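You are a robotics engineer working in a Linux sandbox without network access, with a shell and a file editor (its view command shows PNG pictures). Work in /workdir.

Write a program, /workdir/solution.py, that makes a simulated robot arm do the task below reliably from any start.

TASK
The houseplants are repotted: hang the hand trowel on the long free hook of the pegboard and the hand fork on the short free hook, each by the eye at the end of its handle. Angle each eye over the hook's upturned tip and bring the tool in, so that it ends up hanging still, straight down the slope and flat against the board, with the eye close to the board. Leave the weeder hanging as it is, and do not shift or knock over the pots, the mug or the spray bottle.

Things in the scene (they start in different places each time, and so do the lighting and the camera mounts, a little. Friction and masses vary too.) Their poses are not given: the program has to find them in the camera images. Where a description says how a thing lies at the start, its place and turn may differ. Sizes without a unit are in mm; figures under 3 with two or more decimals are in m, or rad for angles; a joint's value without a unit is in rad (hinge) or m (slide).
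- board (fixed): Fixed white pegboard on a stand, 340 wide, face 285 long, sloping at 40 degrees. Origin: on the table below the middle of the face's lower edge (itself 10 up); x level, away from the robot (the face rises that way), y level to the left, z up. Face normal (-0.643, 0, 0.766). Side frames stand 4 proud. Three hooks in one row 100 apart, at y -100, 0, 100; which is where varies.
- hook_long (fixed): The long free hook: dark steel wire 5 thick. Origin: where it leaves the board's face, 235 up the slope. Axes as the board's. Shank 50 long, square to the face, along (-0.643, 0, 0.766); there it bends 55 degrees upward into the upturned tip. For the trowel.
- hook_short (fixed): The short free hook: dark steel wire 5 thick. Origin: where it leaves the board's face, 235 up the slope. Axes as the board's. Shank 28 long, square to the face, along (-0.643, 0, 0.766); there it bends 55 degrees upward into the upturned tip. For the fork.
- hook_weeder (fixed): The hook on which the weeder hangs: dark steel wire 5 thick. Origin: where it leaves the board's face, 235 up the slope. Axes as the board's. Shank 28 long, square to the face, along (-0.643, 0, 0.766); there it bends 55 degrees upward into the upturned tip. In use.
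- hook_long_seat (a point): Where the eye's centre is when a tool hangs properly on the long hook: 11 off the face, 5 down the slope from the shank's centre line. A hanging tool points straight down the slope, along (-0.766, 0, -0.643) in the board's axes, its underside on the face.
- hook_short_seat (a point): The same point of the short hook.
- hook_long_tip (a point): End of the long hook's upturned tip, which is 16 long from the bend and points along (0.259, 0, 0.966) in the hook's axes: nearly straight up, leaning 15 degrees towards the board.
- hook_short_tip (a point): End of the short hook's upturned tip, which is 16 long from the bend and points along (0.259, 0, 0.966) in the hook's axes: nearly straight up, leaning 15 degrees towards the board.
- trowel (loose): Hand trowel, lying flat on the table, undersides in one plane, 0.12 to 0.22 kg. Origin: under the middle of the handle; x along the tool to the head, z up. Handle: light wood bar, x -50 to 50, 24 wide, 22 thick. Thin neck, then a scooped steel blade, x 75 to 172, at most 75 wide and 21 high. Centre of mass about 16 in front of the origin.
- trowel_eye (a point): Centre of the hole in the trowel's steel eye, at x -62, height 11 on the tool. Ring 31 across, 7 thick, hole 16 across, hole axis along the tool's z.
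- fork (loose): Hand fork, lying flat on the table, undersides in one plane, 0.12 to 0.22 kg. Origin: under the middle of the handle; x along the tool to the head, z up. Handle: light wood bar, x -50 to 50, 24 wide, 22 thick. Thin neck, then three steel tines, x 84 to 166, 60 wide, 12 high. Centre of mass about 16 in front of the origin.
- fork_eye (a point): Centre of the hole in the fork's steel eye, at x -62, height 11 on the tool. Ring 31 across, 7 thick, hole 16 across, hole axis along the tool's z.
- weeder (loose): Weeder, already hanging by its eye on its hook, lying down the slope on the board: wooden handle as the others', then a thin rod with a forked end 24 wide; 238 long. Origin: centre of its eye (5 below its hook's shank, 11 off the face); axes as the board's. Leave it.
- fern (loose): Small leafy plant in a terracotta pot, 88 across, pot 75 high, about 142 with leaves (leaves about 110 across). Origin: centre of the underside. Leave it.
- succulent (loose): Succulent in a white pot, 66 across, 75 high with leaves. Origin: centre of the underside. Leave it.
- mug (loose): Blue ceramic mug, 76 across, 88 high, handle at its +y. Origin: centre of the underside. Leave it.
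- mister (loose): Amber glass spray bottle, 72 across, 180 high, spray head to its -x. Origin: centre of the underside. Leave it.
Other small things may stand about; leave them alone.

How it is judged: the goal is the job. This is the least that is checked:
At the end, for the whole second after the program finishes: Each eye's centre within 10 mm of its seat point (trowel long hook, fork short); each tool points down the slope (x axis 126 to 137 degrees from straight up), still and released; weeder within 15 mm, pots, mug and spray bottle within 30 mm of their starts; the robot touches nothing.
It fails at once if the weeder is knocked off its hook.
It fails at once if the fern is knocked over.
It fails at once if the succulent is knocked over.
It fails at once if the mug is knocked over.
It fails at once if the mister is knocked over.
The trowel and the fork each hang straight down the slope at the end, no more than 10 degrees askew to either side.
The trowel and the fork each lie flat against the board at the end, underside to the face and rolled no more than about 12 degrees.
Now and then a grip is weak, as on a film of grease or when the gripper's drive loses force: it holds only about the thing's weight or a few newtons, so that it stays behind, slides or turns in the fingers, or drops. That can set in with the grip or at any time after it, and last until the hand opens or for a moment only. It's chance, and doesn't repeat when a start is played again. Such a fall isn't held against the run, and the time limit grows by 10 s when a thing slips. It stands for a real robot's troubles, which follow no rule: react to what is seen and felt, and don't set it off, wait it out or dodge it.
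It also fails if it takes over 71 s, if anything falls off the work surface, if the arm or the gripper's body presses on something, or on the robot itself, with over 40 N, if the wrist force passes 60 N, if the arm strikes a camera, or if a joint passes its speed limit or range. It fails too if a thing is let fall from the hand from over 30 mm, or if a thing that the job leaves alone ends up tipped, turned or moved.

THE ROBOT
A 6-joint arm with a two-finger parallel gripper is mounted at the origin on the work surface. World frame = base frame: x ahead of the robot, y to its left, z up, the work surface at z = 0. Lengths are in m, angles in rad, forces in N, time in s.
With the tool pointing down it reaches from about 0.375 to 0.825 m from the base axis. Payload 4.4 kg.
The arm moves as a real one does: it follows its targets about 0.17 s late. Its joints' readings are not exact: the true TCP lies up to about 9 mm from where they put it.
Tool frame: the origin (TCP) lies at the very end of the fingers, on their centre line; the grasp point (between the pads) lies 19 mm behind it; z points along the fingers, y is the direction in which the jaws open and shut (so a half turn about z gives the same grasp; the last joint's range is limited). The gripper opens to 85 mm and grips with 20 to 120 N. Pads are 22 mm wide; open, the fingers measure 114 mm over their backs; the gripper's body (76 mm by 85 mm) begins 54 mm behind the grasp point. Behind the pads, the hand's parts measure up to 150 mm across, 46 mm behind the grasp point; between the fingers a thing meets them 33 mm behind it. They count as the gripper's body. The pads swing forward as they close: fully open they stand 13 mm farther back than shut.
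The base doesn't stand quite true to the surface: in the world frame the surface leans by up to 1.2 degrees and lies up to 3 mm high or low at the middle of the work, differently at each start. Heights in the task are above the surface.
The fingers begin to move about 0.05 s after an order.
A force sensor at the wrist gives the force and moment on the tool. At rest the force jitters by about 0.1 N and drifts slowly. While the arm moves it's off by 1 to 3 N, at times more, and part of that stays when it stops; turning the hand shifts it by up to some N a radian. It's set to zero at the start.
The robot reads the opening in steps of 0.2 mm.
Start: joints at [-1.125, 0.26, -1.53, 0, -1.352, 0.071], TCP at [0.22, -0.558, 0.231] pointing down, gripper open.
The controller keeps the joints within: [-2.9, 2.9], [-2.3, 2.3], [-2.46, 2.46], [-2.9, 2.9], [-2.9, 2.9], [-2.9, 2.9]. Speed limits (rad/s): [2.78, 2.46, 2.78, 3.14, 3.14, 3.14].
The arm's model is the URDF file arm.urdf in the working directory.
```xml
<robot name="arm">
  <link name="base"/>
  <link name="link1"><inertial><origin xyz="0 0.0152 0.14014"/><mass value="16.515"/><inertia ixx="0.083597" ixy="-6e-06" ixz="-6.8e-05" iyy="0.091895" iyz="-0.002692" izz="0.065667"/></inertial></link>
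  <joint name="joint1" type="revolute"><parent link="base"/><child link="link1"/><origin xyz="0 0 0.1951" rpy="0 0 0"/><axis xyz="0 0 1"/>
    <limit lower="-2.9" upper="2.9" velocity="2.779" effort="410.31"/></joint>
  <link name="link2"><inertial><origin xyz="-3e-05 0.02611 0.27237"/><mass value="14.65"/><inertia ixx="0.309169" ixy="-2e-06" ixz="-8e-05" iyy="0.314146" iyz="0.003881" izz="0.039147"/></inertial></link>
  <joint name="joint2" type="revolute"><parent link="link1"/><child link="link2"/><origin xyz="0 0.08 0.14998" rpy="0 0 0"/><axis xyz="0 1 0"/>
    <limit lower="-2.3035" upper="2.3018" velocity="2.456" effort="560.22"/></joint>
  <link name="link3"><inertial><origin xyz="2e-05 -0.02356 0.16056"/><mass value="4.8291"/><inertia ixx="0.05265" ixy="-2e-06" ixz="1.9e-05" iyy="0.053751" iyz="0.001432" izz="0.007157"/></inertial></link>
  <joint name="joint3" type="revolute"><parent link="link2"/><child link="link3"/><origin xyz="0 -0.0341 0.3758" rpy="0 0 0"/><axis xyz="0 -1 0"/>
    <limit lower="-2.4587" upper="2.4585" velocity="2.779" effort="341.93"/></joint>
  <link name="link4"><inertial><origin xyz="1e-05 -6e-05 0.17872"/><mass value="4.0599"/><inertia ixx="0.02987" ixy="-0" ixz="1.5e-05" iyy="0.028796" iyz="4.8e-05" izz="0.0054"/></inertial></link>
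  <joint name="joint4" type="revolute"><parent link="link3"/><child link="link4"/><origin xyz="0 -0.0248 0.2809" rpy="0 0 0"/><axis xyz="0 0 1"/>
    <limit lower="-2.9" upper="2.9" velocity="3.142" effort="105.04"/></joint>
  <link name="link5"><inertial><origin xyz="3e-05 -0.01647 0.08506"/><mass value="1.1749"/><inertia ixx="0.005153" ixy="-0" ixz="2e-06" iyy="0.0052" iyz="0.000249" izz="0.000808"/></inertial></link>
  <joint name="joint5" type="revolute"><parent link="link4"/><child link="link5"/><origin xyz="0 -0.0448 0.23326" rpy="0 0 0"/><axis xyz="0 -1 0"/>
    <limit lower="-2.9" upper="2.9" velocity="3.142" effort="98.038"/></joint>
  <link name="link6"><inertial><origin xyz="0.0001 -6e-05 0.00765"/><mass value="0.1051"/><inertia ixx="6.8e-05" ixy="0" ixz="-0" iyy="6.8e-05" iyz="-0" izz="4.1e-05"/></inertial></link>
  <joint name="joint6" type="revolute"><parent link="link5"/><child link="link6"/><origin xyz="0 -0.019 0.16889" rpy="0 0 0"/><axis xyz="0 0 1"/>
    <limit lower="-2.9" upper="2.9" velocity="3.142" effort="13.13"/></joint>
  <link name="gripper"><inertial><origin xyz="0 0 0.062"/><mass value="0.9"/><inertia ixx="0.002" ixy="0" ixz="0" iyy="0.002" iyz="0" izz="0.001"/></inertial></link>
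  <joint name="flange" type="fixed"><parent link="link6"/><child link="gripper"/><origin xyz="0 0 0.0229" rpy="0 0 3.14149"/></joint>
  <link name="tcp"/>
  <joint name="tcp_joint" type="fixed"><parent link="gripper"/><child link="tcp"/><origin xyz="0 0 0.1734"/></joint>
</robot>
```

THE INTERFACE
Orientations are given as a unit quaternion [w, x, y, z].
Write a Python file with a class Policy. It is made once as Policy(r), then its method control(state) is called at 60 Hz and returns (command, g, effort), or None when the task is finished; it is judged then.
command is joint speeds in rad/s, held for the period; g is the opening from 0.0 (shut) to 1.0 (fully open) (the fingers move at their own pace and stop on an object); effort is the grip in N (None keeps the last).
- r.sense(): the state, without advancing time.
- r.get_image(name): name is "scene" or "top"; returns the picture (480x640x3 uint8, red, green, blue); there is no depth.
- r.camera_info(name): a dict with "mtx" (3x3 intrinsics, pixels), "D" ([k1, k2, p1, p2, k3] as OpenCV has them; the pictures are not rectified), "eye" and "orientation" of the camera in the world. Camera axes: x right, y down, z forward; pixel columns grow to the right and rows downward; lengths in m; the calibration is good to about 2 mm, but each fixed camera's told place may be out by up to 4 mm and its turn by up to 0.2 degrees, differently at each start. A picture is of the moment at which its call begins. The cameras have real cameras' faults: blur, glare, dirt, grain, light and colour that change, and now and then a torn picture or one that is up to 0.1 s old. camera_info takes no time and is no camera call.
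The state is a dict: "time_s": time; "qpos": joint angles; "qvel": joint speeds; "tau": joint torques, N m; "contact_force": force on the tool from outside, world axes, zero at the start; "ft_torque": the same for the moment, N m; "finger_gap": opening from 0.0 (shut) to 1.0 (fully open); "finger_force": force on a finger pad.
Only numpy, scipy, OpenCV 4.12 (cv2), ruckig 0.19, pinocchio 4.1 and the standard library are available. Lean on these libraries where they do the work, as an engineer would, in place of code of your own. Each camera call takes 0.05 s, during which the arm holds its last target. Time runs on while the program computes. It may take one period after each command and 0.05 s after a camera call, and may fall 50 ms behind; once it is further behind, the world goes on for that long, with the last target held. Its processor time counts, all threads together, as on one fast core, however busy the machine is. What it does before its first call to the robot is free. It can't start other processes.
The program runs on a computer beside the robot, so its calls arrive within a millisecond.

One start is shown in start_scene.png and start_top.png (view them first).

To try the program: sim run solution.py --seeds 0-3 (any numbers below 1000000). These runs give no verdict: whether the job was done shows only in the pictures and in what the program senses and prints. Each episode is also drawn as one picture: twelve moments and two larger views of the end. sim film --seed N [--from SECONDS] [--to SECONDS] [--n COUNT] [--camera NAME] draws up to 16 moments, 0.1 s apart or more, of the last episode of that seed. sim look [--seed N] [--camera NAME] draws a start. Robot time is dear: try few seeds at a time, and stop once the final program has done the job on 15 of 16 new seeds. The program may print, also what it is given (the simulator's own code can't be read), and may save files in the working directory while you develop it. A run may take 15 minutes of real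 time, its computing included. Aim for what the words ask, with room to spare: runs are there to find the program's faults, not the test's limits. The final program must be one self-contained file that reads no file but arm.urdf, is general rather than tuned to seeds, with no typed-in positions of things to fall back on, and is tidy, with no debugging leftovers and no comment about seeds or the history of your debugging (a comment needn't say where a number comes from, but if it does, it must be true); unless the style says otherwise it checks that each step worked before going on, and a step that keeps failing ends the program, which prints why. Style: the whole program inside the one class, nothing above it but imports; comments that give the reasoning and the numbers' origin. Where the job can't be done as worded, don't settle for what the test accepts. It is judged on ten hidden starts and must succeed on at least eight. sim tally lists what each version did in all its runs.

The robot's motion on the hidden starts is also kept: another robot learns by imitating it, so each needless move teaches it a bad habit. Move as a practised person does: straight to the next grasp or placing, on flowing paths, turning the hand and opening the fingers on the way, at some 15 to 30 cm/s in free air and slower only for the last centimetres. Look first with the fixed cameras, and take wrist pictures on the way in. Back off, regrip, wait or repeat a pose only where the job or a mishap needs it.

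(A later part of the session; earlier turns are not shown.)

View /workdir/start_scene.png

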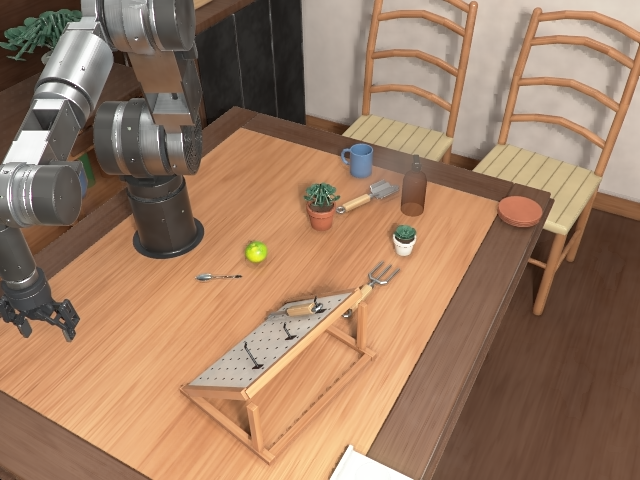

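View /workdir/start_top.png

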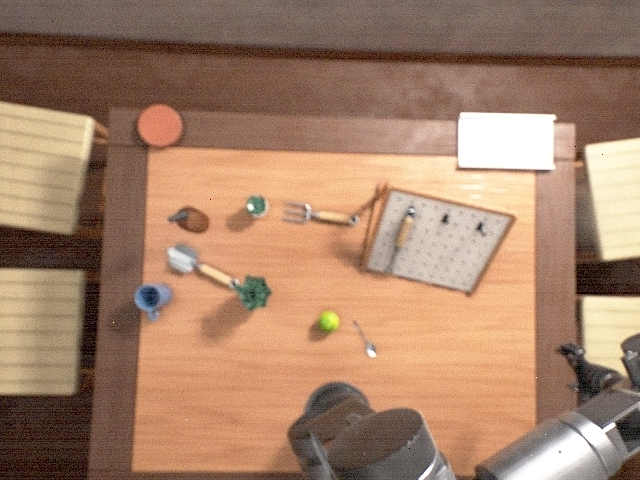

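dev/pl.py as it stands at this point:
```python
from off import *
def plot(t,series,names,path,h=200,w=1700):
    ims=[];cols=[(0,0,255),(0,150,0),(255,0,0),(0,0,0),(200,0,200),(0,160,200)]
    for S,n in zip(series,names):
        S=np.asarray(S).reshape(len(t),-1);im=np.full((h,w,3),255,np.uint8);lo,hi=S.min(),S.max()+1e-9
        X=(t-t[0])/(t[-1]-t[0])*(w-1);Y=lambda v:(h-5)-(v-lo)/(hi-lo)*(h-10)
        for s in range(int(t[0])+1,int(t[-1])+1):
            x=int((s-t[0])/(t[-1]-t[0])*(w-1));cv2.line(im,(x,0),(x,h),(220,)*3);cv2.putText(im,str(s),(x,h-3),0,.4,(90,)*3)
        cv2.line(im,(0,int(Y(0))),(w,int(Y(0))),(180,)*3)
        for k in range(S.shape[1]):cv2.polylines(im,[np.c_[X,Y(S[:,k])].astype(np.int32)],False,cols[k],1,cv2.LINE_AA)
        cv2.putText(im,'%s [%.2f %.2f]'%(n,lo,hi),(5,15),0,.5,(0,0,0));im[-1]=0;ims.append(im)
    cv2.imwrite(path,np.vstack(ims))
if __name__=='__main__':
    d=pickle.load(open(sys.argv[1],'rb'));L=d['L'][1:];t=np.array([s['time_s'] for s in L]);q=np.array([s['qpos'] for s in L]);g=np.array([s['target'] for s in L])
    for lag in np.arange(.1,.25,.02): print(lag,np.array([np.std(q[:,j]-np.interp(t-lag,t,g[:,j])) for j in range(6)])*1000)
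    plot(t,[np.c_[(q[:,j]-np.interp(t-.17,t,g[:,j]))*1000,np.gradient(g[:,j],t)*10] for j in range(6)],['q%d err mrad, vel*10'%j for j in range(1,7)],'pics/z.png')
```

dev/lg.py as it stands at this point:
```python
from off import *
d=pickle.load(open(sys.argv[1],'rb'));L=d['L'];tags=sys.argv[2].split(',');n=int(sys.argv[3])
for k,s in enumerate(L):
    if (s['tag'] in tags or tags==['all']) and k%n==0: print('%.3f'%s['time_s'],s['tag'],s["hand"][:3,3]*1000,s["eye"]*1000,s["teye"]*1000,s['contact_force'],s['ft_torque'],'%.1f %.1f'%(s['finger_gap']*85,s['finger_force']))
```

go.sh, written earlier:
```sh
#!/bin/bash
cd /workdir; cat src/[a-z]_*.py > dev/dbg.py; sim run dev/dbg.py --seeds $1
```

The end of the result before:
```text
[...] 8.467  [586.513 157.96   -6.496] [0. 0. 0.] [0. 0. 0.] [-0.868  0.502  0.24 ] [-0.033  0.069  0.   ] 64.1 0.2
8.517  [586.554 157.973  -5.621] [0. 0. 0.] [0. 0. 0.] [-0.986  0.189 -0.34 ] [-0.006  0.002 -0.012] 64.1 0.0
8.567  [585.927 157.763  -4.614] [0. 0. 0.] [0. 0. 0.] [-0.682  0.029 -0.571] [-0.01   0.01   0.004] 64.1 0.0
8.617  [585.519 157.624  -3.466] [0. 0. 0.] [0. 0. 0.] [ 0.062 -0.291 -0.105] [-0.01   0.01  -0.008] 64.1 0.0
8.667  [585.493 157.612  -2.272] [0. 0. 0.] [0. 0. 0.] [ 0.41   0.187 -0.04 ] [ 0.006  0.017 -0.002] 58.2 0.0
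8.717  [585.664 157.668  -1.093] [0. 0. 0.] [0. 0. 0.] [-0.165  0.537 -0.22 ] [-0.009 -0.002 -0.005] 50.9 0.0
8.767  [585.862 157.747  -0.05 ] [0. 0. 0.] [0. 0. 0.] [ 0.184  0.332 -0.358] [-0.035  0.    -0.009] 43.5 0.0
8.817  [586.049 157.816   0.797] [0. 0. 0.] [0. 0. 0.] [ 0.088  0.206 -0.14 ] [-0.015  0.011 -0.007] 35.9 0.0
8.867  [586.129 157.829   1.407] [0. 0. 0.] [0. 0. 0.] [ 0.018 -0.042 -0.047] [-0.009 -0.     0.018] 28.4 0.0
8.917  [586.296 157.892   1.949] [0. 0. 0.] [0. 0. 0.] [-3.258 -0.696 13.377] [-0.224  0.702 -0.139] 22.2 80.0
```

```bash
cd /workdir; dev/go.sh 0,3,4,6
```

```text
seed 0: ran (35.05 s, 2.13 s of it while the program computed)
  peaks (forces smoothed over 0.04 s; joint_speed as a share of its limit): {'wrist_N': 38.75, 'joint_speed': 0.67}
  printed:
    data/run_43349.pkl
    0.0 surveyed {'long': 0, 'short': -100, 'weeder': 100}
    0.0 trowel grip [0.017 0.    0.005] 0.1392 (0.064, array([ 0.724,  0.431, -1.775,  0.166, -0.857,  2.083]))
    0.0 pick route ([array([ 0., -0.,  0.]), array([ 0.003, -0.025,  0.168])], np.float64(0.019177129590263853)) doubt 0.0036
    9.7 touch -0.0082 [0.002 0.004 0.014]
    10.2 gap 0.0222 78.8893
    10.2 lean -0.3491 [-0.709  0.332 -1.49   0.362 -1.387 -0.233]
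    10.2 carry route ([array([-0.002, -0.003,  0.28 ]), array([0.  , 0.  , 0.02])], np.float64(0.0))
    14.6 look scene (array([0.81, 0.54]), np.float64(10.2)) [-1.556  2.565 -2.233]
    14.6 look top (array([0.89, 0.74]), np.float64(8.4)) [-1.004  0.198  0.106]
    14.6 inhand [ -5.2     0.479  -0.625 -13.118  20.041  -0.524] arm [-1.728 -5.744  6.646 -0.617  3.166  0.192]
    18.9 tug [ 5.105  0.492 14.633]
    19.6 lay [ 5.526  0.043 13.648]
    19.8 fork grip [0.017 0.    0.005] 0.1392 (0.064, array([ 0.246,  0.229, -2.102, -0.127, -0.727, -2.3  ]))
    19.8 pick route ([array([-0.017,  0.011,  0.035]), array([ 0.   , -0.001,  0.05 ])], np.float64(0.09441787765180498)) doubt 0.0008
    24.2 gap 0.0221 79.2235
    24.2 lean -0.3491 [-0.543  0.338 -1.509  0.371 -1.304 -0.091]
    24.2 carry route ([array([ 0.   , -0.001,  0.04 ]), array([0.  , 0.  , 0.02])], np.float64(0.0))
    27.7 look scene (array([0.82, 0.66]), np.float64(2.6)) [ 2.856 -0.674  1.655]
    27.7 look top (array([0.89, 0.79]), np.float64(1.8)) [ 0.12  -0.046  0.013]
    27.7 inhand [ 0.73  -0.106 -2.379 -6.064  6.802  0.5  ] arm [-0.926 -5.634  6.166 -0.435  3.213  0.256]
    31.9 tug [ 3.616  0.531 15.353]
    32.6 lay [ 4.129 -0.394 14.273]
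seed 3: stopped at 21.58 s: the force at the wrist passed 60 N (21.58 s, 1.82 s of it while the program computed)
  peaks (forces smoothed over 0.04 s; joint_speed as a share of its limit): {'wrist_N': 60.23, 'joint_speed': 0.54}
  printed:
    data/run_41504.pkl
    0.0 surveyed {'long': -100, 'short': 100, 'weeder': 0}
    0.0 trowel grip [0.017 0.    0.005] 0.1392 (0.064, array([ 0.928,  0.246, -2.077, -0.177, -0.868, -1.029]))
    0.0 pick route ([array([ 0., -0.,  0.]), array([-0.014,  0.019,  0.168])], np.float64(0.02253324362014819)) doubt 0.0032
    9.4 touch -0.0101 [ 0.001 -0.015  0.008]
    10.0 gap 0.0222 78.4864
    10.0 lean -0.3491 [-0.418  0.137 -1.719  0.38  -1.276 -0.137]
    10.0 carry route ([array([-0.03 , -0.016,  0.115]), array([0.  , 0.  , 0.02])], np.float64(3.7363737791776654))
    13.2 look scene (array([0.84, 0.76]), np.float64(2.7)) [-1.499  3.198 -2.777]
    13.2 look top (array([0.9 , 0.53]), np.float64(1.5)) [-0.378  0.65   0.156]
    13.2 inhand [ -2.364   0.28   -0.374 -16.734 -11.734  -9.455] arm [-2.828 -6.755  4.933 -1.65  -0.918  0.572]
    17.6 tug [ 6.237  0.351 14.749]
    18.2 lay [ 6.526 -0.445 14.038]
    18.4 fork grip [0.035 0.    0.003] 0.0 (0.046, array([ 0.116,  0.351, -1.938,  0.007, -0.847,  0.671]))
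    18.4 pick route ([array([-0.02 ,  0.008,  0.033]), array([-0.001, -0.001,  0.09 ])], np.float64(0.2666550548370541)) doubt 0.001
    21.6 gap 0.0224 78.6723
    21.6 lean -0.0873 [-0.632  0.071 -1.833  0.161 -1.093 -0.306]
    21.6 carry route ([array([0.014, 0.025, 0.117]), array([0.  , 0.  , 0.02])], np.float64(0.0))
seed 4: ran (33.08 s, 1.73 s of it while the program computed)
  peaks (forces smoothed over 0.04 s; joint_speed as a share of its limit): {'wrist_N': 31.68, 'joint_speed': 0.67}
  printed:
    data/run_43463.pkl
    0.0 surveyed {'long': -100, 'short': 100, 'weeder': 0}
    0.0 trowel grip [0.016 0.    0.003] 0.0 (0.064, array([ 0.332,  0.52 , -1.679,  0.003, -0.947,  1.617]))
    0.0 pick route ([array([ 0., -0.,  0.]), array([ 0.  , -0.  ,  0.05])], np.float64(0.027750095795661345)) doubt 0.0035
    8.3 touch -0.0054 [ 0.001  0.004 -0.001]
    8.9 gap 0.0222 79.9684
    8.9 lean -0.2618 [-0.201  0.016 -1.857  0.113 -0.983  0.633]
    8.9 carry route ([array([0.047, 0.013, 0.194]), array([0.  , 0.  , 0.02])], np.float64(0.0))
    11.9 look scene (array([0.72, 0.5 ]), np.float64(4.9)) [ 0.719  2.034 -1.635]
    11.9 look top (array([0.18, 0.37]), np.float64(1.1)) [0. 0. 0.]
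    11.9 inhand [ 1.205  0.728 -0.53  -2.979 -5.833 10.033] arm [-1.782 -4.296  2.039 -2.463 -0.241 -0.483]
    16.6 tug [ 7.927  0.744 15.893]
    17.2 lay [ 8.446  0.098 15.524]
    17.4 fork grip [-0.003  0.     0.005] 0.1392 (0.064, array([ 0.745,  0.59 , -1.585,  0.075, -0.85 ,  2.704]))
    17.4 pick route ([array([-0.05 ,  0.059,  0.091]), array([-0.009, -0.021,  0.168])], np.float64(0.16532254946013758)) doubt 0.001
    21.8 gap 0.0219 79.5123
    21.8 lean -0.2618 [-0.644  0.037 -1.827  0.265 -1.208  0.135]
    21.8 carry route ([array([ 0.037, -0.016,  0.155]), array([0.  , 0.  , 0.06])], np.float64(1.3322676295501878e-15))
    25.9 look scene (array([0.65, 0.54]), np.float64(7.8)) [-0.858  0.964 -1.141]
    25.9 look top (array([0.74, 0.63]), np.float64(4.5)) [-0.315 -0.547 -0.16 ]
    25.9 inhand [-1.769 -0.013 -2.628 -0.355 16.287 -5.769] arm [-2.573 -4.464  2.244 -2.205  2.046 -0.063]
    30.1 tug [ 4.523  0.09  15.683]
    30.6 lay [ 5.053 -0.881 14.99 ]
seed 6: stopped at 17.17 s: the force at the wrist passed 60 N (17.17 s, 1.77 s of it while the program computed)
  peaks (forces smoothed over 0.04 s; joint_speed as a share of its limit): {'wrist_N': 73.37, 'joint_speed': 0.64}
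  printed:
    data/run_47409.pkl
    0.0 surveyed {'long': 0, 'short': 100, 'weeder': -100}
    0.0 trowel grip [0.017 0.    0.005] 0.1392 (0.064, array([ 0.254,  0.44 , -1.774,  0.177, -0.893,  1.865]))
    0.0 pick route ([array([ 0., -0.,  0.]), array([-0.   , -0.007,  0.049])], np.float64(0.0321814791236803)) doubt 0.0034
    8.5 touch -0.007 [0.001 0.014 0.005]
    9.1 gap 0.0222 79.1727
    9.1 lean -0.2618 [-0.482  0.026 -1.817  0.267 -1.284  0.006]
    9.1 carry route ([array([-0.003, -0.03 ,  0.198]), array([0.  , 0.  , 0.02])], np.float64(0.0))
    12.0 look scene (array([0.82, 0.69]), np.float64(1.2)) [-0.903  0.355 -1.448]
    12.0 look top (array([0.39, 0.33]), np.float64(0.4)) [0. 0. 0.]
    12.0 inhand [-2.875  0.107 -0.096 -9.369 -1.102 -8.877] arm [-0.056 -5.356  4.585  0.127  0.224  0.664]
    16.4 tug [ 5.087  0.606 14.606]
    17.1 lay [ 5.021 -1.289 10.192]
seed 0 drawn, picture: /workdir/pics/film_84_0.png
seed 3 drawn, picture: /workdir/pics/film_84_3.png
seed 4 drawn, picture: /workdir/pics/film_84_4.png
seed 6 drawn, picture: /workdir/pics/film_84_6.png
4 run
```

View /workdir/pics/film_84_0.png

```bash
cd /workdir; cat > dev/ins.py <<'E'
from pl import *
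d=pickle.load(open(sys.argv[1],'rb'));L=[s for s in d['L'] if s['tag']]
t=np.arange(len(L))/60;E=np.array([s['eye'] for s in L])*1000;T=np.array([s['teye'] for s in L])*1000
F=np.array([s['contact_force']@s['face'][:3,:3] for s in L]);k=np.abs(E).sum(1)>0
Td=np.array([np.interp(t-.18,t,T[:,j]) for j in range(3)]).T
plot(t,[np.clip(E[:,:2],-25,25),E[:,2],np.clip(E-Td,-6,6),F,np.array([s['ft_torque']@s['face'][:3,:3] for s in L])],['eye x y','eye z','track err','force','torque'],'pics/z.png',h=220)
E
python3 dev/ins.py data/run_43349.pkl; python3 dev/lg.py data/run_47409.pkl lay,open 1 | tail -22;python3 dev/lg.py data/run_41504.pkl all 1 | tail -25
```

View /workdir/pics/z.png

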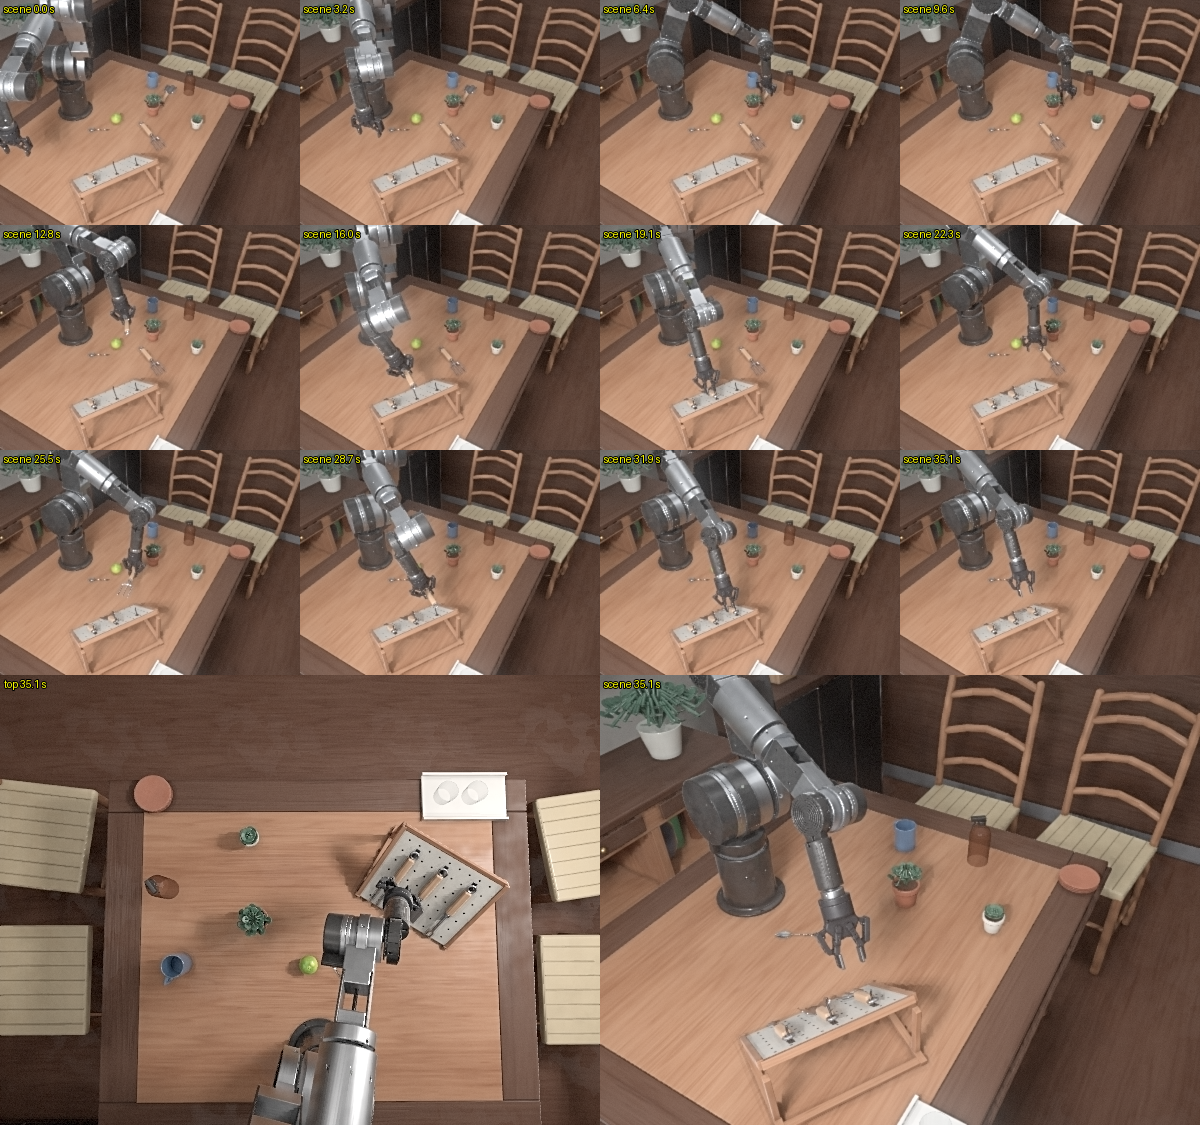

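```text
16.800 lay [ 496.882 -210.716  111.189] [ 5.065  0.386 14.983] [ 4.087  0.606 11.806] [ 0.489 -0.553  0.018] [ 0.078  0.15  -0.018] 22.1 78.5
16.817 lay [ 496.982 -210.736  111.18 ] [ 4.996  0.348 14.911] [ 4.087  0.606 11.606] [ 0.391 -0.333 -0.781] [ 0.172  0.262 -0.013] 22.1 78.5
16.833 lay [ 497.106 -210.759  111.156] [ 4.919  0.301 14.811] [ 4.087  0.606 11.406] [-0.046  0.132 -0.98 ] [ 0.221  0.365 -0.003] 22.1 78.5
16.850 lay [ 497.238 -210.785  111.113] [ 4.847  0.25  14.686] [ 4.087  0.606 11.206] [ 0.153  0.344 -0.76 ] [ 0.251  0.418 -0.009] 22.1 78.5
16.867 lay [ 497.381 -210.82   111.048] [ 4.779  0.201 14.533] [ 4.087  0.606 11.006] [-0.083  0.131 -0.866] [ 0.276  0.418 -0.015] 22.1 78.5
16.883 lay [ 497.521 -210.845  110.939] [ 4.743  0.142 14.344] [ 4.087  0.606 10.806] [-0.286 -0.02  -1.117] [ 0.283  0.417 -0.001] 22.1 78.5
16.900 lay [ 497.653 -210.874  110.8  ] [ 4.73   0.089 14.129] [ 4.087  0.606 10.606] [-0.008  0.067 -0.721] [ 0.26   0.414 -0.006] 22.1 78.5
16.917 lay [ 497.783 -210.904  110.63 ] [ 4.738  0.039 13.886] [ 4.087  0.606 10.406] [ 0.003  0.078 -0.678] [ 0.261  0.408 -0.003] 22.1 78.5
16.933 lay [ 497.894 -210.929  110.422] [ 4.783 -0.009 13.622] [ 4.087  0.606 10.206] [-0.077 -0.025 -0.85 ] [0.266 0.416 0.004] 22.1 78.5
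16.950 lay [ 498.    -210.947  110.182] [ 4.855 -0.061 13.332] [ 4.087  0.606 10.006] [-0.441 -0.304 -0.693] [ 0.247  0.419 -0.015] 22.1 78.5
16.967 lay [ 498.214 -210.928  109.963] [ 4.857 -0.198 13.035] [4.087 0.606 9.806] [-0.62  -0.679 -1.158] [ 0.231  0.418 -0.022] 22.1 78.5
16.983 lay [ 498.525 -210.869  109.756] [ 4.807 -0.416 12.725] [4.087 0.606 9.606] [-0.383 -0.414 -1.346] [ 0.268  0.426 -0.007] 22.1 78.5
17.000 lay [ 498.849 -210.798  109.54 ] [ 4.758 -0.645 12.41 ] [4.087 0.606 9.406] [-0.499 -0.454 -1.723] [ 0.274  0.407 -0.001] 22.1 78.5
17.017 lay [ 499.154 -210.725  109.303] [ 4.736 -0.828 12.085] [4.087 0.606 9.206] [-0.873 -0.791 -1.386] [0.26  0.393 0.003] 22.1 78.5
17.033 lay [ 499.397 -210.652  109.022] [ 4.782 -0.966 11.751] [4.087 0.606 9.006] [-0.199 -0.912 -1.823] [ 0.269  0.4   -0.001] 22.1 78.5
17.050 lay [ 499.602 -210.592  108.732] [ 4.853 -1.09  11.421] [4.087 0.606 8.806] [-0.447 -0.802 -1.111] [ 0.213  0.361 -0.031] 22.1 78.5
17.067 lay [ 499.779 -210.544  108.439] [ 4.939 -1.2   11.097] [4.087 0.606 8.606] [-0.075 -1.536  0.312] [ 0.002  0.135 -0.118] 22.1 78.5
17.083 lay [ 499.953 -210.543  108.168] [ 4.996 -1.263 10.782] [4.087 0.606 8.406] [ 0.546 -2.124  1.69 ] [-0.184 -0.025 -0.184] 22.1 78.6
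17.100 lay [ 500.129 -210.563  107.915] [ 5.03  -1.3   10.476] [4.087 0.606 8.206] [ 0.226 -2.304  3.26 ] [-0.266 -0.031 -0.219] 22.1 78.8
17.117 lay [ 500.289 -210.656  107.703] [ 5.021 -1.289 10.192] [ 5.021 -1.289 10.192] [ 0.327 -1.395  3.394] [-0.101  0.081 -0.159] 22.1 78.8
17.133 open [ 500.388 -210.816  107.547] [0. 0. 0.] [0. 0. 0.] [-26.51   19.167  35.094] [1.831 1.515 0.363] 22.1 84.8
17.150 open [ 500.436 -210.966  107.424] [0. 0. 0.] [0. 0. 0.] [-50.685  43.983  70.026] [4.245 2.354 1.358] 22.1 91.2
20.850  [525.851  18.377   2.773] [0. 0. 0.] [0. 0. 0.] [-0.131 -0.165  0.087] [-0.014 -0.007  0.006] 46.0 0.0
20.867  [525.774  18.375   2.686] [0. 0. 0.] [0. 0. 0.] [0.011 0.054 0.146] [-0.002  0.03   0.001] 46.0 0.0
20.883  [525.71   18.383   2.606] [0. 0. 0.] [0. 0. 0.] [-0.098  0.323 -0.063] [-0.018  0.025 -0.007] 46.0 0.0
20.900  [525.671  18.377   2.531] [0. 0. 0.] [0. 0. 0.] [-0.17  -0.146 -0.146] [-0.016  0.017  0.003] 46.0 0.0
20.917  [525.677  18.386   2.481] [0. 0. 0.] [0. 0. 0.] [-0.184  0.175  0.155] [-0.008  0.017  0.006] 46.0 0.0
20.933  [525.684  18.392   2.436] [0. 0. 0.] [0. 0. 0.] [ 0.024 -0.156  0.194] [-0.011  0.011 -0.008] 46.0 0.0
20.950  [525.732  18.396   2.407] [0. 0. 0.] [0. 0. 0.] [ 0.127 -0.016  0.077] [0.006 0.023 0.008] 46.0 0.0
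20.967  [525.797  18.41    2.396] [0. 0. 0.] [0. 0. 0.] [-0.116  0.216 -0.177] [-0.008  0.007  0.009] 46.0 0.0
20.983  [525.887  18.42    2.391] [0. 0. 0.] [0. 0. 0.] [-0.097  0.074 -0.043] [-0.017  0.015 -0.003] 46.0 0.0
21.000  [525.994  18.435   2.397] [0. 0. 0.] [0. 0. 0.] [-0.077  0.296  0.079] [-0.001  0.015 -0.008] 46.0 0.0
21.017  [526.091  18.45    2.395] [0. 0. 0.] [0. 0. 0.] [-0.434  0.349 -0.606] [ 0.003  0.028 -0.006] 46.0 0.0
21.033  [526.18   18.464   2.392] [0. 0. 0.] [0. 0. 0.] [-0.035  0.262  0.004] [-0.014  0.022 -0.017] 46.0 0.0
21.050  [526.289  18.483   2.404] [0. 0. 0.] [0. 0. 0.] [-0.143 -0.092 -0.323] [-0.011  0.004 -0.01 ] 46.0 0.0
21.067  [526.375  18.492   2.403] [0. 0. 0.] [0. 0. 0.] [-0.155 -0.088 -0.441] [-0.013  0.015 -0.007] 46.0 0.0
21.083  [526.443  18.49    2.395] [0. 0. 0.] [0. 0. 0.] [-0.401  0.052 -0.027] [-0.012  0.005  0.001] 46.0 0.0
21.100  [526.514  18.507   2.404] [0. 0. 0.] [0. 0. 0.] [-0.248  0.039  0.207] [-0.002  0.008  0.004] 46.0 0.0
21.117  [526.579  18.513   2.409] [0. 0. 0.] [0. 0. 0.] [-0.033 -0.042  0.037] [-0.002  0.016 -0.002] 46.0 0.0
21.133  [526.614  18.52    2.403] [0. 0. 0.] [0. 0. 0.] [0.099 0.122 0.053] [-0.009  0.01  -0.007] 46.0 0.0
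21.150  [526.65   18.533   2.39 ] [0. 0. 0.] [0. 0. 0.] [ 0.012 -0.012  0.008] [-0.002  0.009 -0.001] 46.0 0.0
21.167  [526.657  18.533   2.355] [0. 0. 0.] [0. 0. 0.] [0.05  0.004 0.06 ] [-0.024  0.018 -0.002] 46.0 0.0
21.183  [526.648  18.533   2.296] [0. 0. 0.] [0. 0. 0.] [ 0.06   0.208 -0.233] [-0.003  0.007 -0.002] 46.0 0.0
21.200  [526.63   18.529   2.226] [0. 0. 0.] [0. 0. 0.] [0.344 0.182 0.005] [-0.007  0.008 -0.003] 46.0 0.0
21.217  [526.582  18.534   2.127] [0. 0. 0.] [0. 0. 0.] [ 0.122  0.205 -0.044] [-0.014  0.016  0.003] 46.0 0.0
21.233  [526.533  18.519   2.022] [0. 0. 0.] [0. 0. 0.] [ 0.167  0.315 -0.185] [-0.022  0.011  0.001] 46.0 0.0
21.550  [525.712  18.425   0.529] [0. 0. 0.] [0. 0. 0.] [-8.844  1.925 60.43 ] [ 0.421  1.433 -0.049] 22.4 78.7
```

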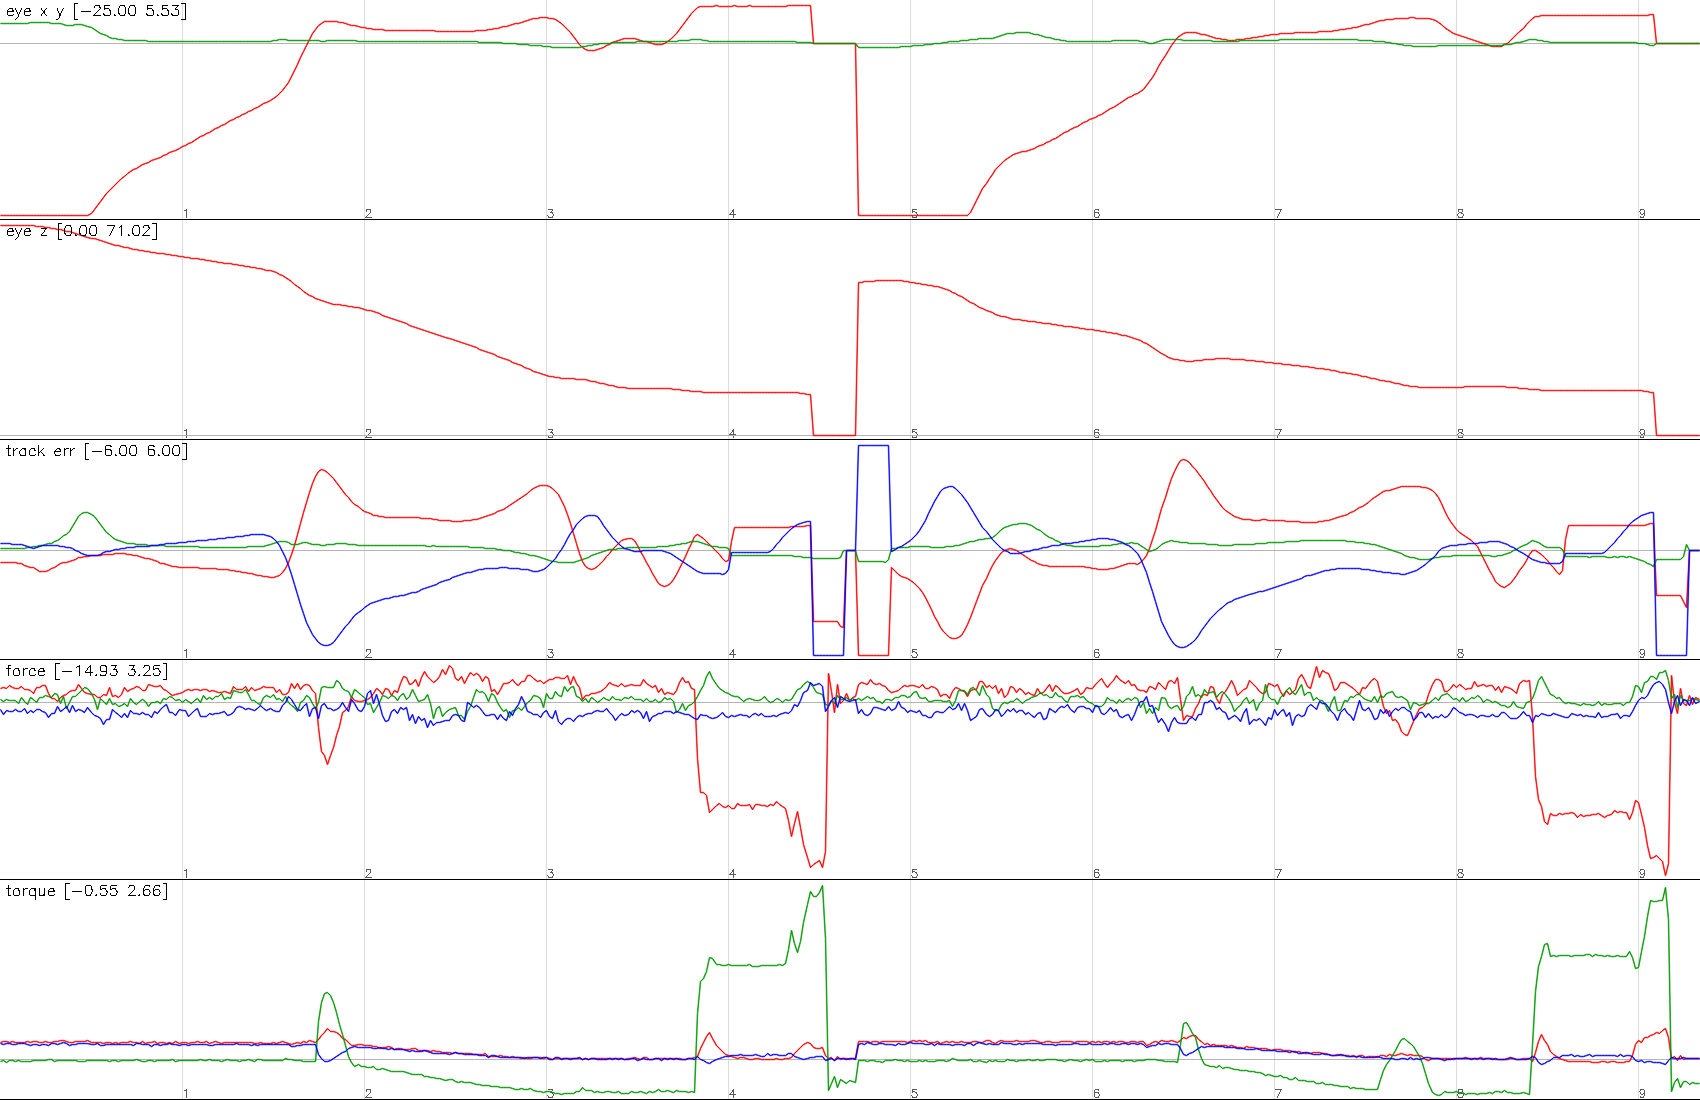

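```bash
cd /workdir; cat > dev/id2.py <<'E'
from pl import *
import pinocchio as pin
from scipy.signal import lfilter
m=pin.buildModelFromUrdf('arm.urdf');D=m.createData()
d=pickle.load(open('data/exp_4334.pkl','rb'));L=[s for s in d['L'][1:] if s['time_s']<16.3];t=np.array([s['time_s'] for s in L]);q=np.array([s['qpos'] for s in L]);g=np.array([s['target'] for s in L]);v=np.array([s['qvel'] for s in L])
tau=np.array([s['tau']-pin.computeGeneralizedGravity(m,D,s['qpos']) for s in L])
print(np.unique(np.diff(t).round(3)))
sp=np.abs(np.gradient(g,t,axis=0)).max(1)
from scipy.ndimage import maximum_filter1d,minimum_filter1d
for name,mask in(('fast',minimum_filter1d(sp,15)>.05),('slow',maximum_filter1d(sp,41)<.06),('all',sp>-1)):
  for j in(0,1,2,4):
    best=[]
    for dl in np.arange(0,.12,1/120):
      for T in(1e-3,.02,.04,.06,.1):
        a=np.exp(-1/60/T);gd=np.interp(t-dl,t,g[:,j]);gf=lfilter([1-a],[1,-a],gd-gd[0])+gd[0]
        e=gf-q[:,j];A=np.c_[np.diff(e),np.diff(v[:,j]),np.diff(np.gradient(gf,t)),e[1:]/60,v[1:,j]/60];k=mask[1:]
        c,r,*_=np.linalg.lstsq(A[k],np.diff(tau[:,j])[k],rcond=None);best.append((np.std(A[k]@c-np.diff(tau[:,j])[k])/np.std(np.diff(tau[:,j])[k]),dl,T,c))
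    b=min(best,key=lambda x:x[0]);print(name,j+1,'res %.2f delay %.3f T %.3f'%b[:3],'Kp,Kv,Kff,Ki,Kiv',b[3])
E
python3 dev/id2.py
```

```text
[0.017]
fast 1 res 0.23 delay 0.025 T 0.100 Kp,Kv,Kff,Ki,Kiv [5058.316 -310.322    3.756 2130.605 -123.965]
fast 2 res 0.23 delay 0.017 T 0.040 Kp,Kv,Kff,Ki,Kiv [7972.713 -592.658 -322.892 -934.085   93.156]
fast 3 res 0.26 delay 0.000 T 0.100 Kp,Kv,Kff,Ki,Kiv [4908.335 -189.16  -159.267 -298.168   60.072]
fast 5 res 0.28 delay 0.058 T 0.100 Kp,Kv,Kff,Ki,Kiv [1377.366  -25.28    -2.558   35.465   -0.507]
slow 1 res 0.32 delay 0.000 T 0.001 Kp,Kv,Kff,Ki,Kiv [    -450.855       -5.696 -4587038.896   -35510.887      589.151]
slow 2 res 0.38 delay 0.117 T 0.060 Kp,Kv,Kff,Ki,Kiv [ 5615.393  -342.893   748.984 24526.608  -758.021]
slow 3 res 0.48 delay 0.117 T 0.100 Kp,Kv,Kff,Ki,Kiv [ -893.437   -22.81    -78.859 18091.808 -5703.345]
slow 5 res 0.91 delay 0.117 T 0.100 Kp,Kv,Kff,Ki,Kiv [ 751.882    6.594   14.396 3491.751  124.05 ]
all 1 res 0.28 delay 0.017 T 0.100 Kp,Kv,Kff,Ki,Kiv [3994.089 -274.548    9.661 2853.963 -201.905]
all 2 res 0.39 delay 0.050 T 0.060 Kp,Kv,Kff,Ki,Kiv [6950.755 -455.436   -6.531 4506.584 -419.417]
all 3 res 0.41 delay 0.025 T 0.100 Kp,Kv,Kff,Ki,Kiv [3658.697 -151.518    3.605  951.085  -21.548]
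all 5 res 0.52 delay 0.058 T 0.100 Kp,Kv,Kff,Ki,Kiv [1013.918  -20.773   -2.131  501.43   -10.538]
```

```bash
cd /workdir; cat > dev/zz.py <<'E'
from pl import *
P=cls();d=pickle.load(open(sys.argv[1],'rb'));p=P(R({'top_info':d['info']['top'],'scene_info':d['info']['scene'],'state':d['L'][0]}));p.x=d['x']
for s in d['L'][::4]+d['L'][-1:]:
  if float(sys.argv[2])<s['time_s']<float(sys.argv[3]):
    Ti=np.linalg.inv(p.frame('table'));print('%.2f'%s['time_s'],(Ti@p.frame('hand',q=s['qpos']))[:3,3]*1000,(Ti@p.frame('hand',q=s['target']))[:3,3]*1000,(s['target']-s['qpos'])*1000,s['contact_force'])
E
python3 dev/zz.py data/run_41504.pkl 20 22; echo; python3 dev/zz.py data/run_43349.pkl 22.8 24.8
```

```text
20.05 [514.75   11.226  81.898] [525.295  18.349  53.465] [ 1.646 82.77  34.792 17.072 35.627 -1.31 ] [0.839 1.143 0.201]
20.12 [517.691  13.76   70.926] [525.314  18.373  40.213] [ 1.746 66.762 10.012  9.879 59.944 -1.386] [-0.471 -1.002 -1.513]
20.18 [520.077  15.199  59.623] [525.301  18.382  27.842] [ 1.84  61.663  0.963  6.031 66.834 -1.447] [ 0.77  -0.89  -1.874]
20.25 [521.892  15.956  49.195] [525.291  18.39   17.521] [ 1.926 60.17  -0.839  4.139 65.216 -1.285] [ 0.032 -0.674 -0.623]
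20.32 [524.594  16.491  40.026] [525.284  18.395  10.398] [ 1.984 55.595 -1.722  3.277 56.447 -0.821] [-0.902  1.244 -1.067]
20.38 [526.627  16.819  31.137] [525.28   18.398   6.691] [ 2.021 45.348 -2.066  2.802 42.884 -0.843] [-0.22  -1.432 -1.298]
20.45 [527.657  17.238  22.584] [525.279  18.399   5.325] [ 1.785 31.459 -2.169  2.058 27.664 -0.854] [-0.196 -0.981 -0.09 ]
20.52 [527.233  17.689  15.148] [525.279  18.399   5.13 ] [ 1.128 17.557 -2.176  1.397 15.81  -0.247] [-0.316 -0.679  0.423]
20.58 [526.305  17.954   9.848] [525.279  18.399   5.13 ] [ 0.582  7.382 -2.169  1.014  8.643 -0.107] [ 0.102  0.111 -0.434]
20.65 [525.867  18.141   7.123] [525.279  18.399   5.13 ] [ 0.243  2.144 -2.182  0.758  4.805 -0.112] [-0.278 -0.154 -0.661]
20.72 [526.236  18.319   6.58 ] [525.279  18.399   5.13 ] [ 0.064  1.1   -2.2    0.591  2.778 -0.107] [-0.864 -0.248 -0.06 ]
20.78 [526.43   18.406   6.456] [525.278  18.4     4.597] [-0.012  2.102 -1.928  0.507  2.668 -0.115] [-0.233 -0.404 -0.035]
20.85 [526.036  18.41    6.088] [525.278  18.4     4.064] [-0.041  3.107 -1.026  0.393  2.96  -0.12 ] [-0.131 -0.165  0.087]
20.92 [525.856  18.418   5.799] [525.277  18.4     3.53 ] [-0.045  4.104 -0.333  0.304  3.068 -0.132] [-0.184  0.175  0.155]
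20.98 [526.066  18.451   5.705] [525.277  18.401   3.13 ] [-0.03   4.865 -0.111  0.246  2.79  -0.128] [-0.097  0.074 -0.043]
21.05 [526.468  18.514   5.711] [525.277  18.401   3.13 ] [-0.041  4.873 -0.12   0.2    1.696 -0.116] [-0.143 -0.092 -0.323]
21.12 [526.758  18.545   5.711] [525.277  18.401   3.13 ] [-0.026  4.868 -0.127  0.176  0.902 -0.117] [-0.033 -0.042  0.037]
21.18 [526.824  18.563   5.597] [525.277  18.401   3.13 ] [-0.037  4.663 -0.11   0.154  0.483 -0.115] [ 0.06   0.208 -0.233]
21.55 [525.859  18.447   3.847] [525.277  18.402   3.136] [-0.049  1.066 -0.39   0.181  0.218  0.183] [-8.844  1.925 60.43 ]
21.55 [525.859  18.447   3.847] [525.277  18.402   3.136] [-0.049  1.066 -0.39   0.181  0.218  0.183] [-8.844  1.925 60.43 ]

22.82 [502.603  50.032  47.204] [505.363  51.125  21.739] [ 2.045 55.867  0.249 -7.845 53.637 -3.06 ] [0.834 0.075 0.02 ]
22.89 [504.755  50.61   39.426] [505.369  51.12   14.383] [ 1.476 52.902 -1.614 -6.848 49.875  2.534] [1.149 0.293 0.394]
22.96 [505.68   50.634  30.147] [505.372  51.116   9.403] [ 1.565 42.609 -2.688 -5.628 41.481  4.74 ] [-1.261 -0.45  -0.702]
23.02 [505.561  50.467  20.632] [505.375  51.115   7.11 ] [ 1.603 26.777 -3.146 -4.011 29.37   5.746] [-1.245 -0.647 -0.654]
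23.09 [504.769  50.169  12.447] [505.375  51.114   6.501] [ 1.612 10.589 -3.252 -2.393 17.587  5.021] [-0.667 -1.118 -0.524]
23.16 [504.075  49.93    7.006] [505.375  51.114   6.478] [ 1.626 -0.914 -3.255 -1.233  9.207  2.983] [-0.62  -0.746 -0.476]
23.23 [504.236  49.964   4.881] [505.375  51.114   6.478] [ 1.596 -5.541 -3.261 -0.577  4.572  1.8  ] [-0.539 -1.023 -0.369]
23.29 [505.057  50.439   4.965] [505.375  51.114   6.478] [ 1.049 -5.577 -3.264 -0.181  2.207  1.188] [ 0.139 -1.088  0.128]
23.36 [505.702  50.936   5.433] [505.375  51.114   6.212] [ 0.428 -4.199 -3.324 -0.129  1.684  0.906] [ 0.352 -1.062  0.113]
23.43 [506.397  51.324   6.242] [505.376  51.114   5.678] [ 0.05  -1.563 -3.429 -0.231  2.286  0.884] [ 0.349 -1.135  0.395]
23.49 [507.178  51.614   7.088] [505.376  51.113   5.145] [-0.103  1.137 -3.523 -0.295  2.719  0.861] [ 0.348 -0.584  0.237]
23.56 [507.849  51.8     7.632] [505.377  51.113   4.612] [-0.118  3.206 -3.623 -0.318  2.919  0.836] [ 0.632 -1.272  0.305]
23.62 [508.261  51.909   7.731] [505.377  51.113   4.479] [-0.118  3.582 -3.64  -0.217  2.144  0.615] [ 0.546 -1.474  0.049]
23.69 [508.625  52.002   7.778] [505.377  51.113   4.479] [-0.114  3.588 -3.633 -0.081  1.122  0.362] [-0.233 -1.57   0.252]
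23.76 [508.337  51.922   7.49 ] [505.377  51.113   4.479] [-0.113  3.59  -2.884  0.026  0.51   0.221] [ 0.27  -1.155  0.348]
23.82 [507.598  51.739   6.99 ] [505.377  51.113   4.479] [-0.116  3.589 -1.684  0.036  0.286  0.13 ] [ 0.905 -1.29   0.441]
24.26 [507.185  51.462   6.722] [505.377  51.113   4.526] [-0.154  3.657 -0.672  0.898 -0.169 -0.047] [-3.937  4.893 37.839]
24.32 [507.196  51.464   6.728] [505.374  51.111   5.761] [-0.185  1.15  -0.462  1.305 -2.883 -0.599] [-3.93   4.976 38.239]
24.39 [507.196  51.459   6.729] [505.364  51.102  10.349] [ -0.273  -8.122   0.416   2.731 -12.947  -2.62 ] [-3.957  5.049 38.024]
24.46 [507.193  51.461   6.725] [505.346  51.087  18.506] [ -0.466 -24.343   2.273   5.186 -30.861  -6.126] [-4.003  4.826 37.831]
24.52 [506.886  51.335   7.095] [505.253  50.986  28.132] [ -0.694 -42.041   5.112   7.698 -50.822  -9.176] [ 0.276 -1.806 -2.031]
24.59 [504.009  50.146   9.52 ] [504.732  50.379  37.179] [ -1.203 -53.908   7.393   9.044 -57.874  -5.481] [ 0.776 -1.024 -0.938]
24.66 [501.129  48.78   15.286] [503.372  48.766  43.665] [ -2.217 -54.397   8.061   7.901 -54.602  11.575] [-0.559 -0.353 -2.059]
24.73 [499.96   48.297  24.198] [500.789  45.645  47.235] [ -4.185 -43.856   6.383   2.156 -47.512  41.894] [-2.012 -1.138 -2.009]
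24.79 [500.057  48.271  34.415] [496.692  40.541  50.178] [ -7.908 -30.334   3.444  -6.029 -45.034  81.447] [-1.449 -2.513 -1.151]
```

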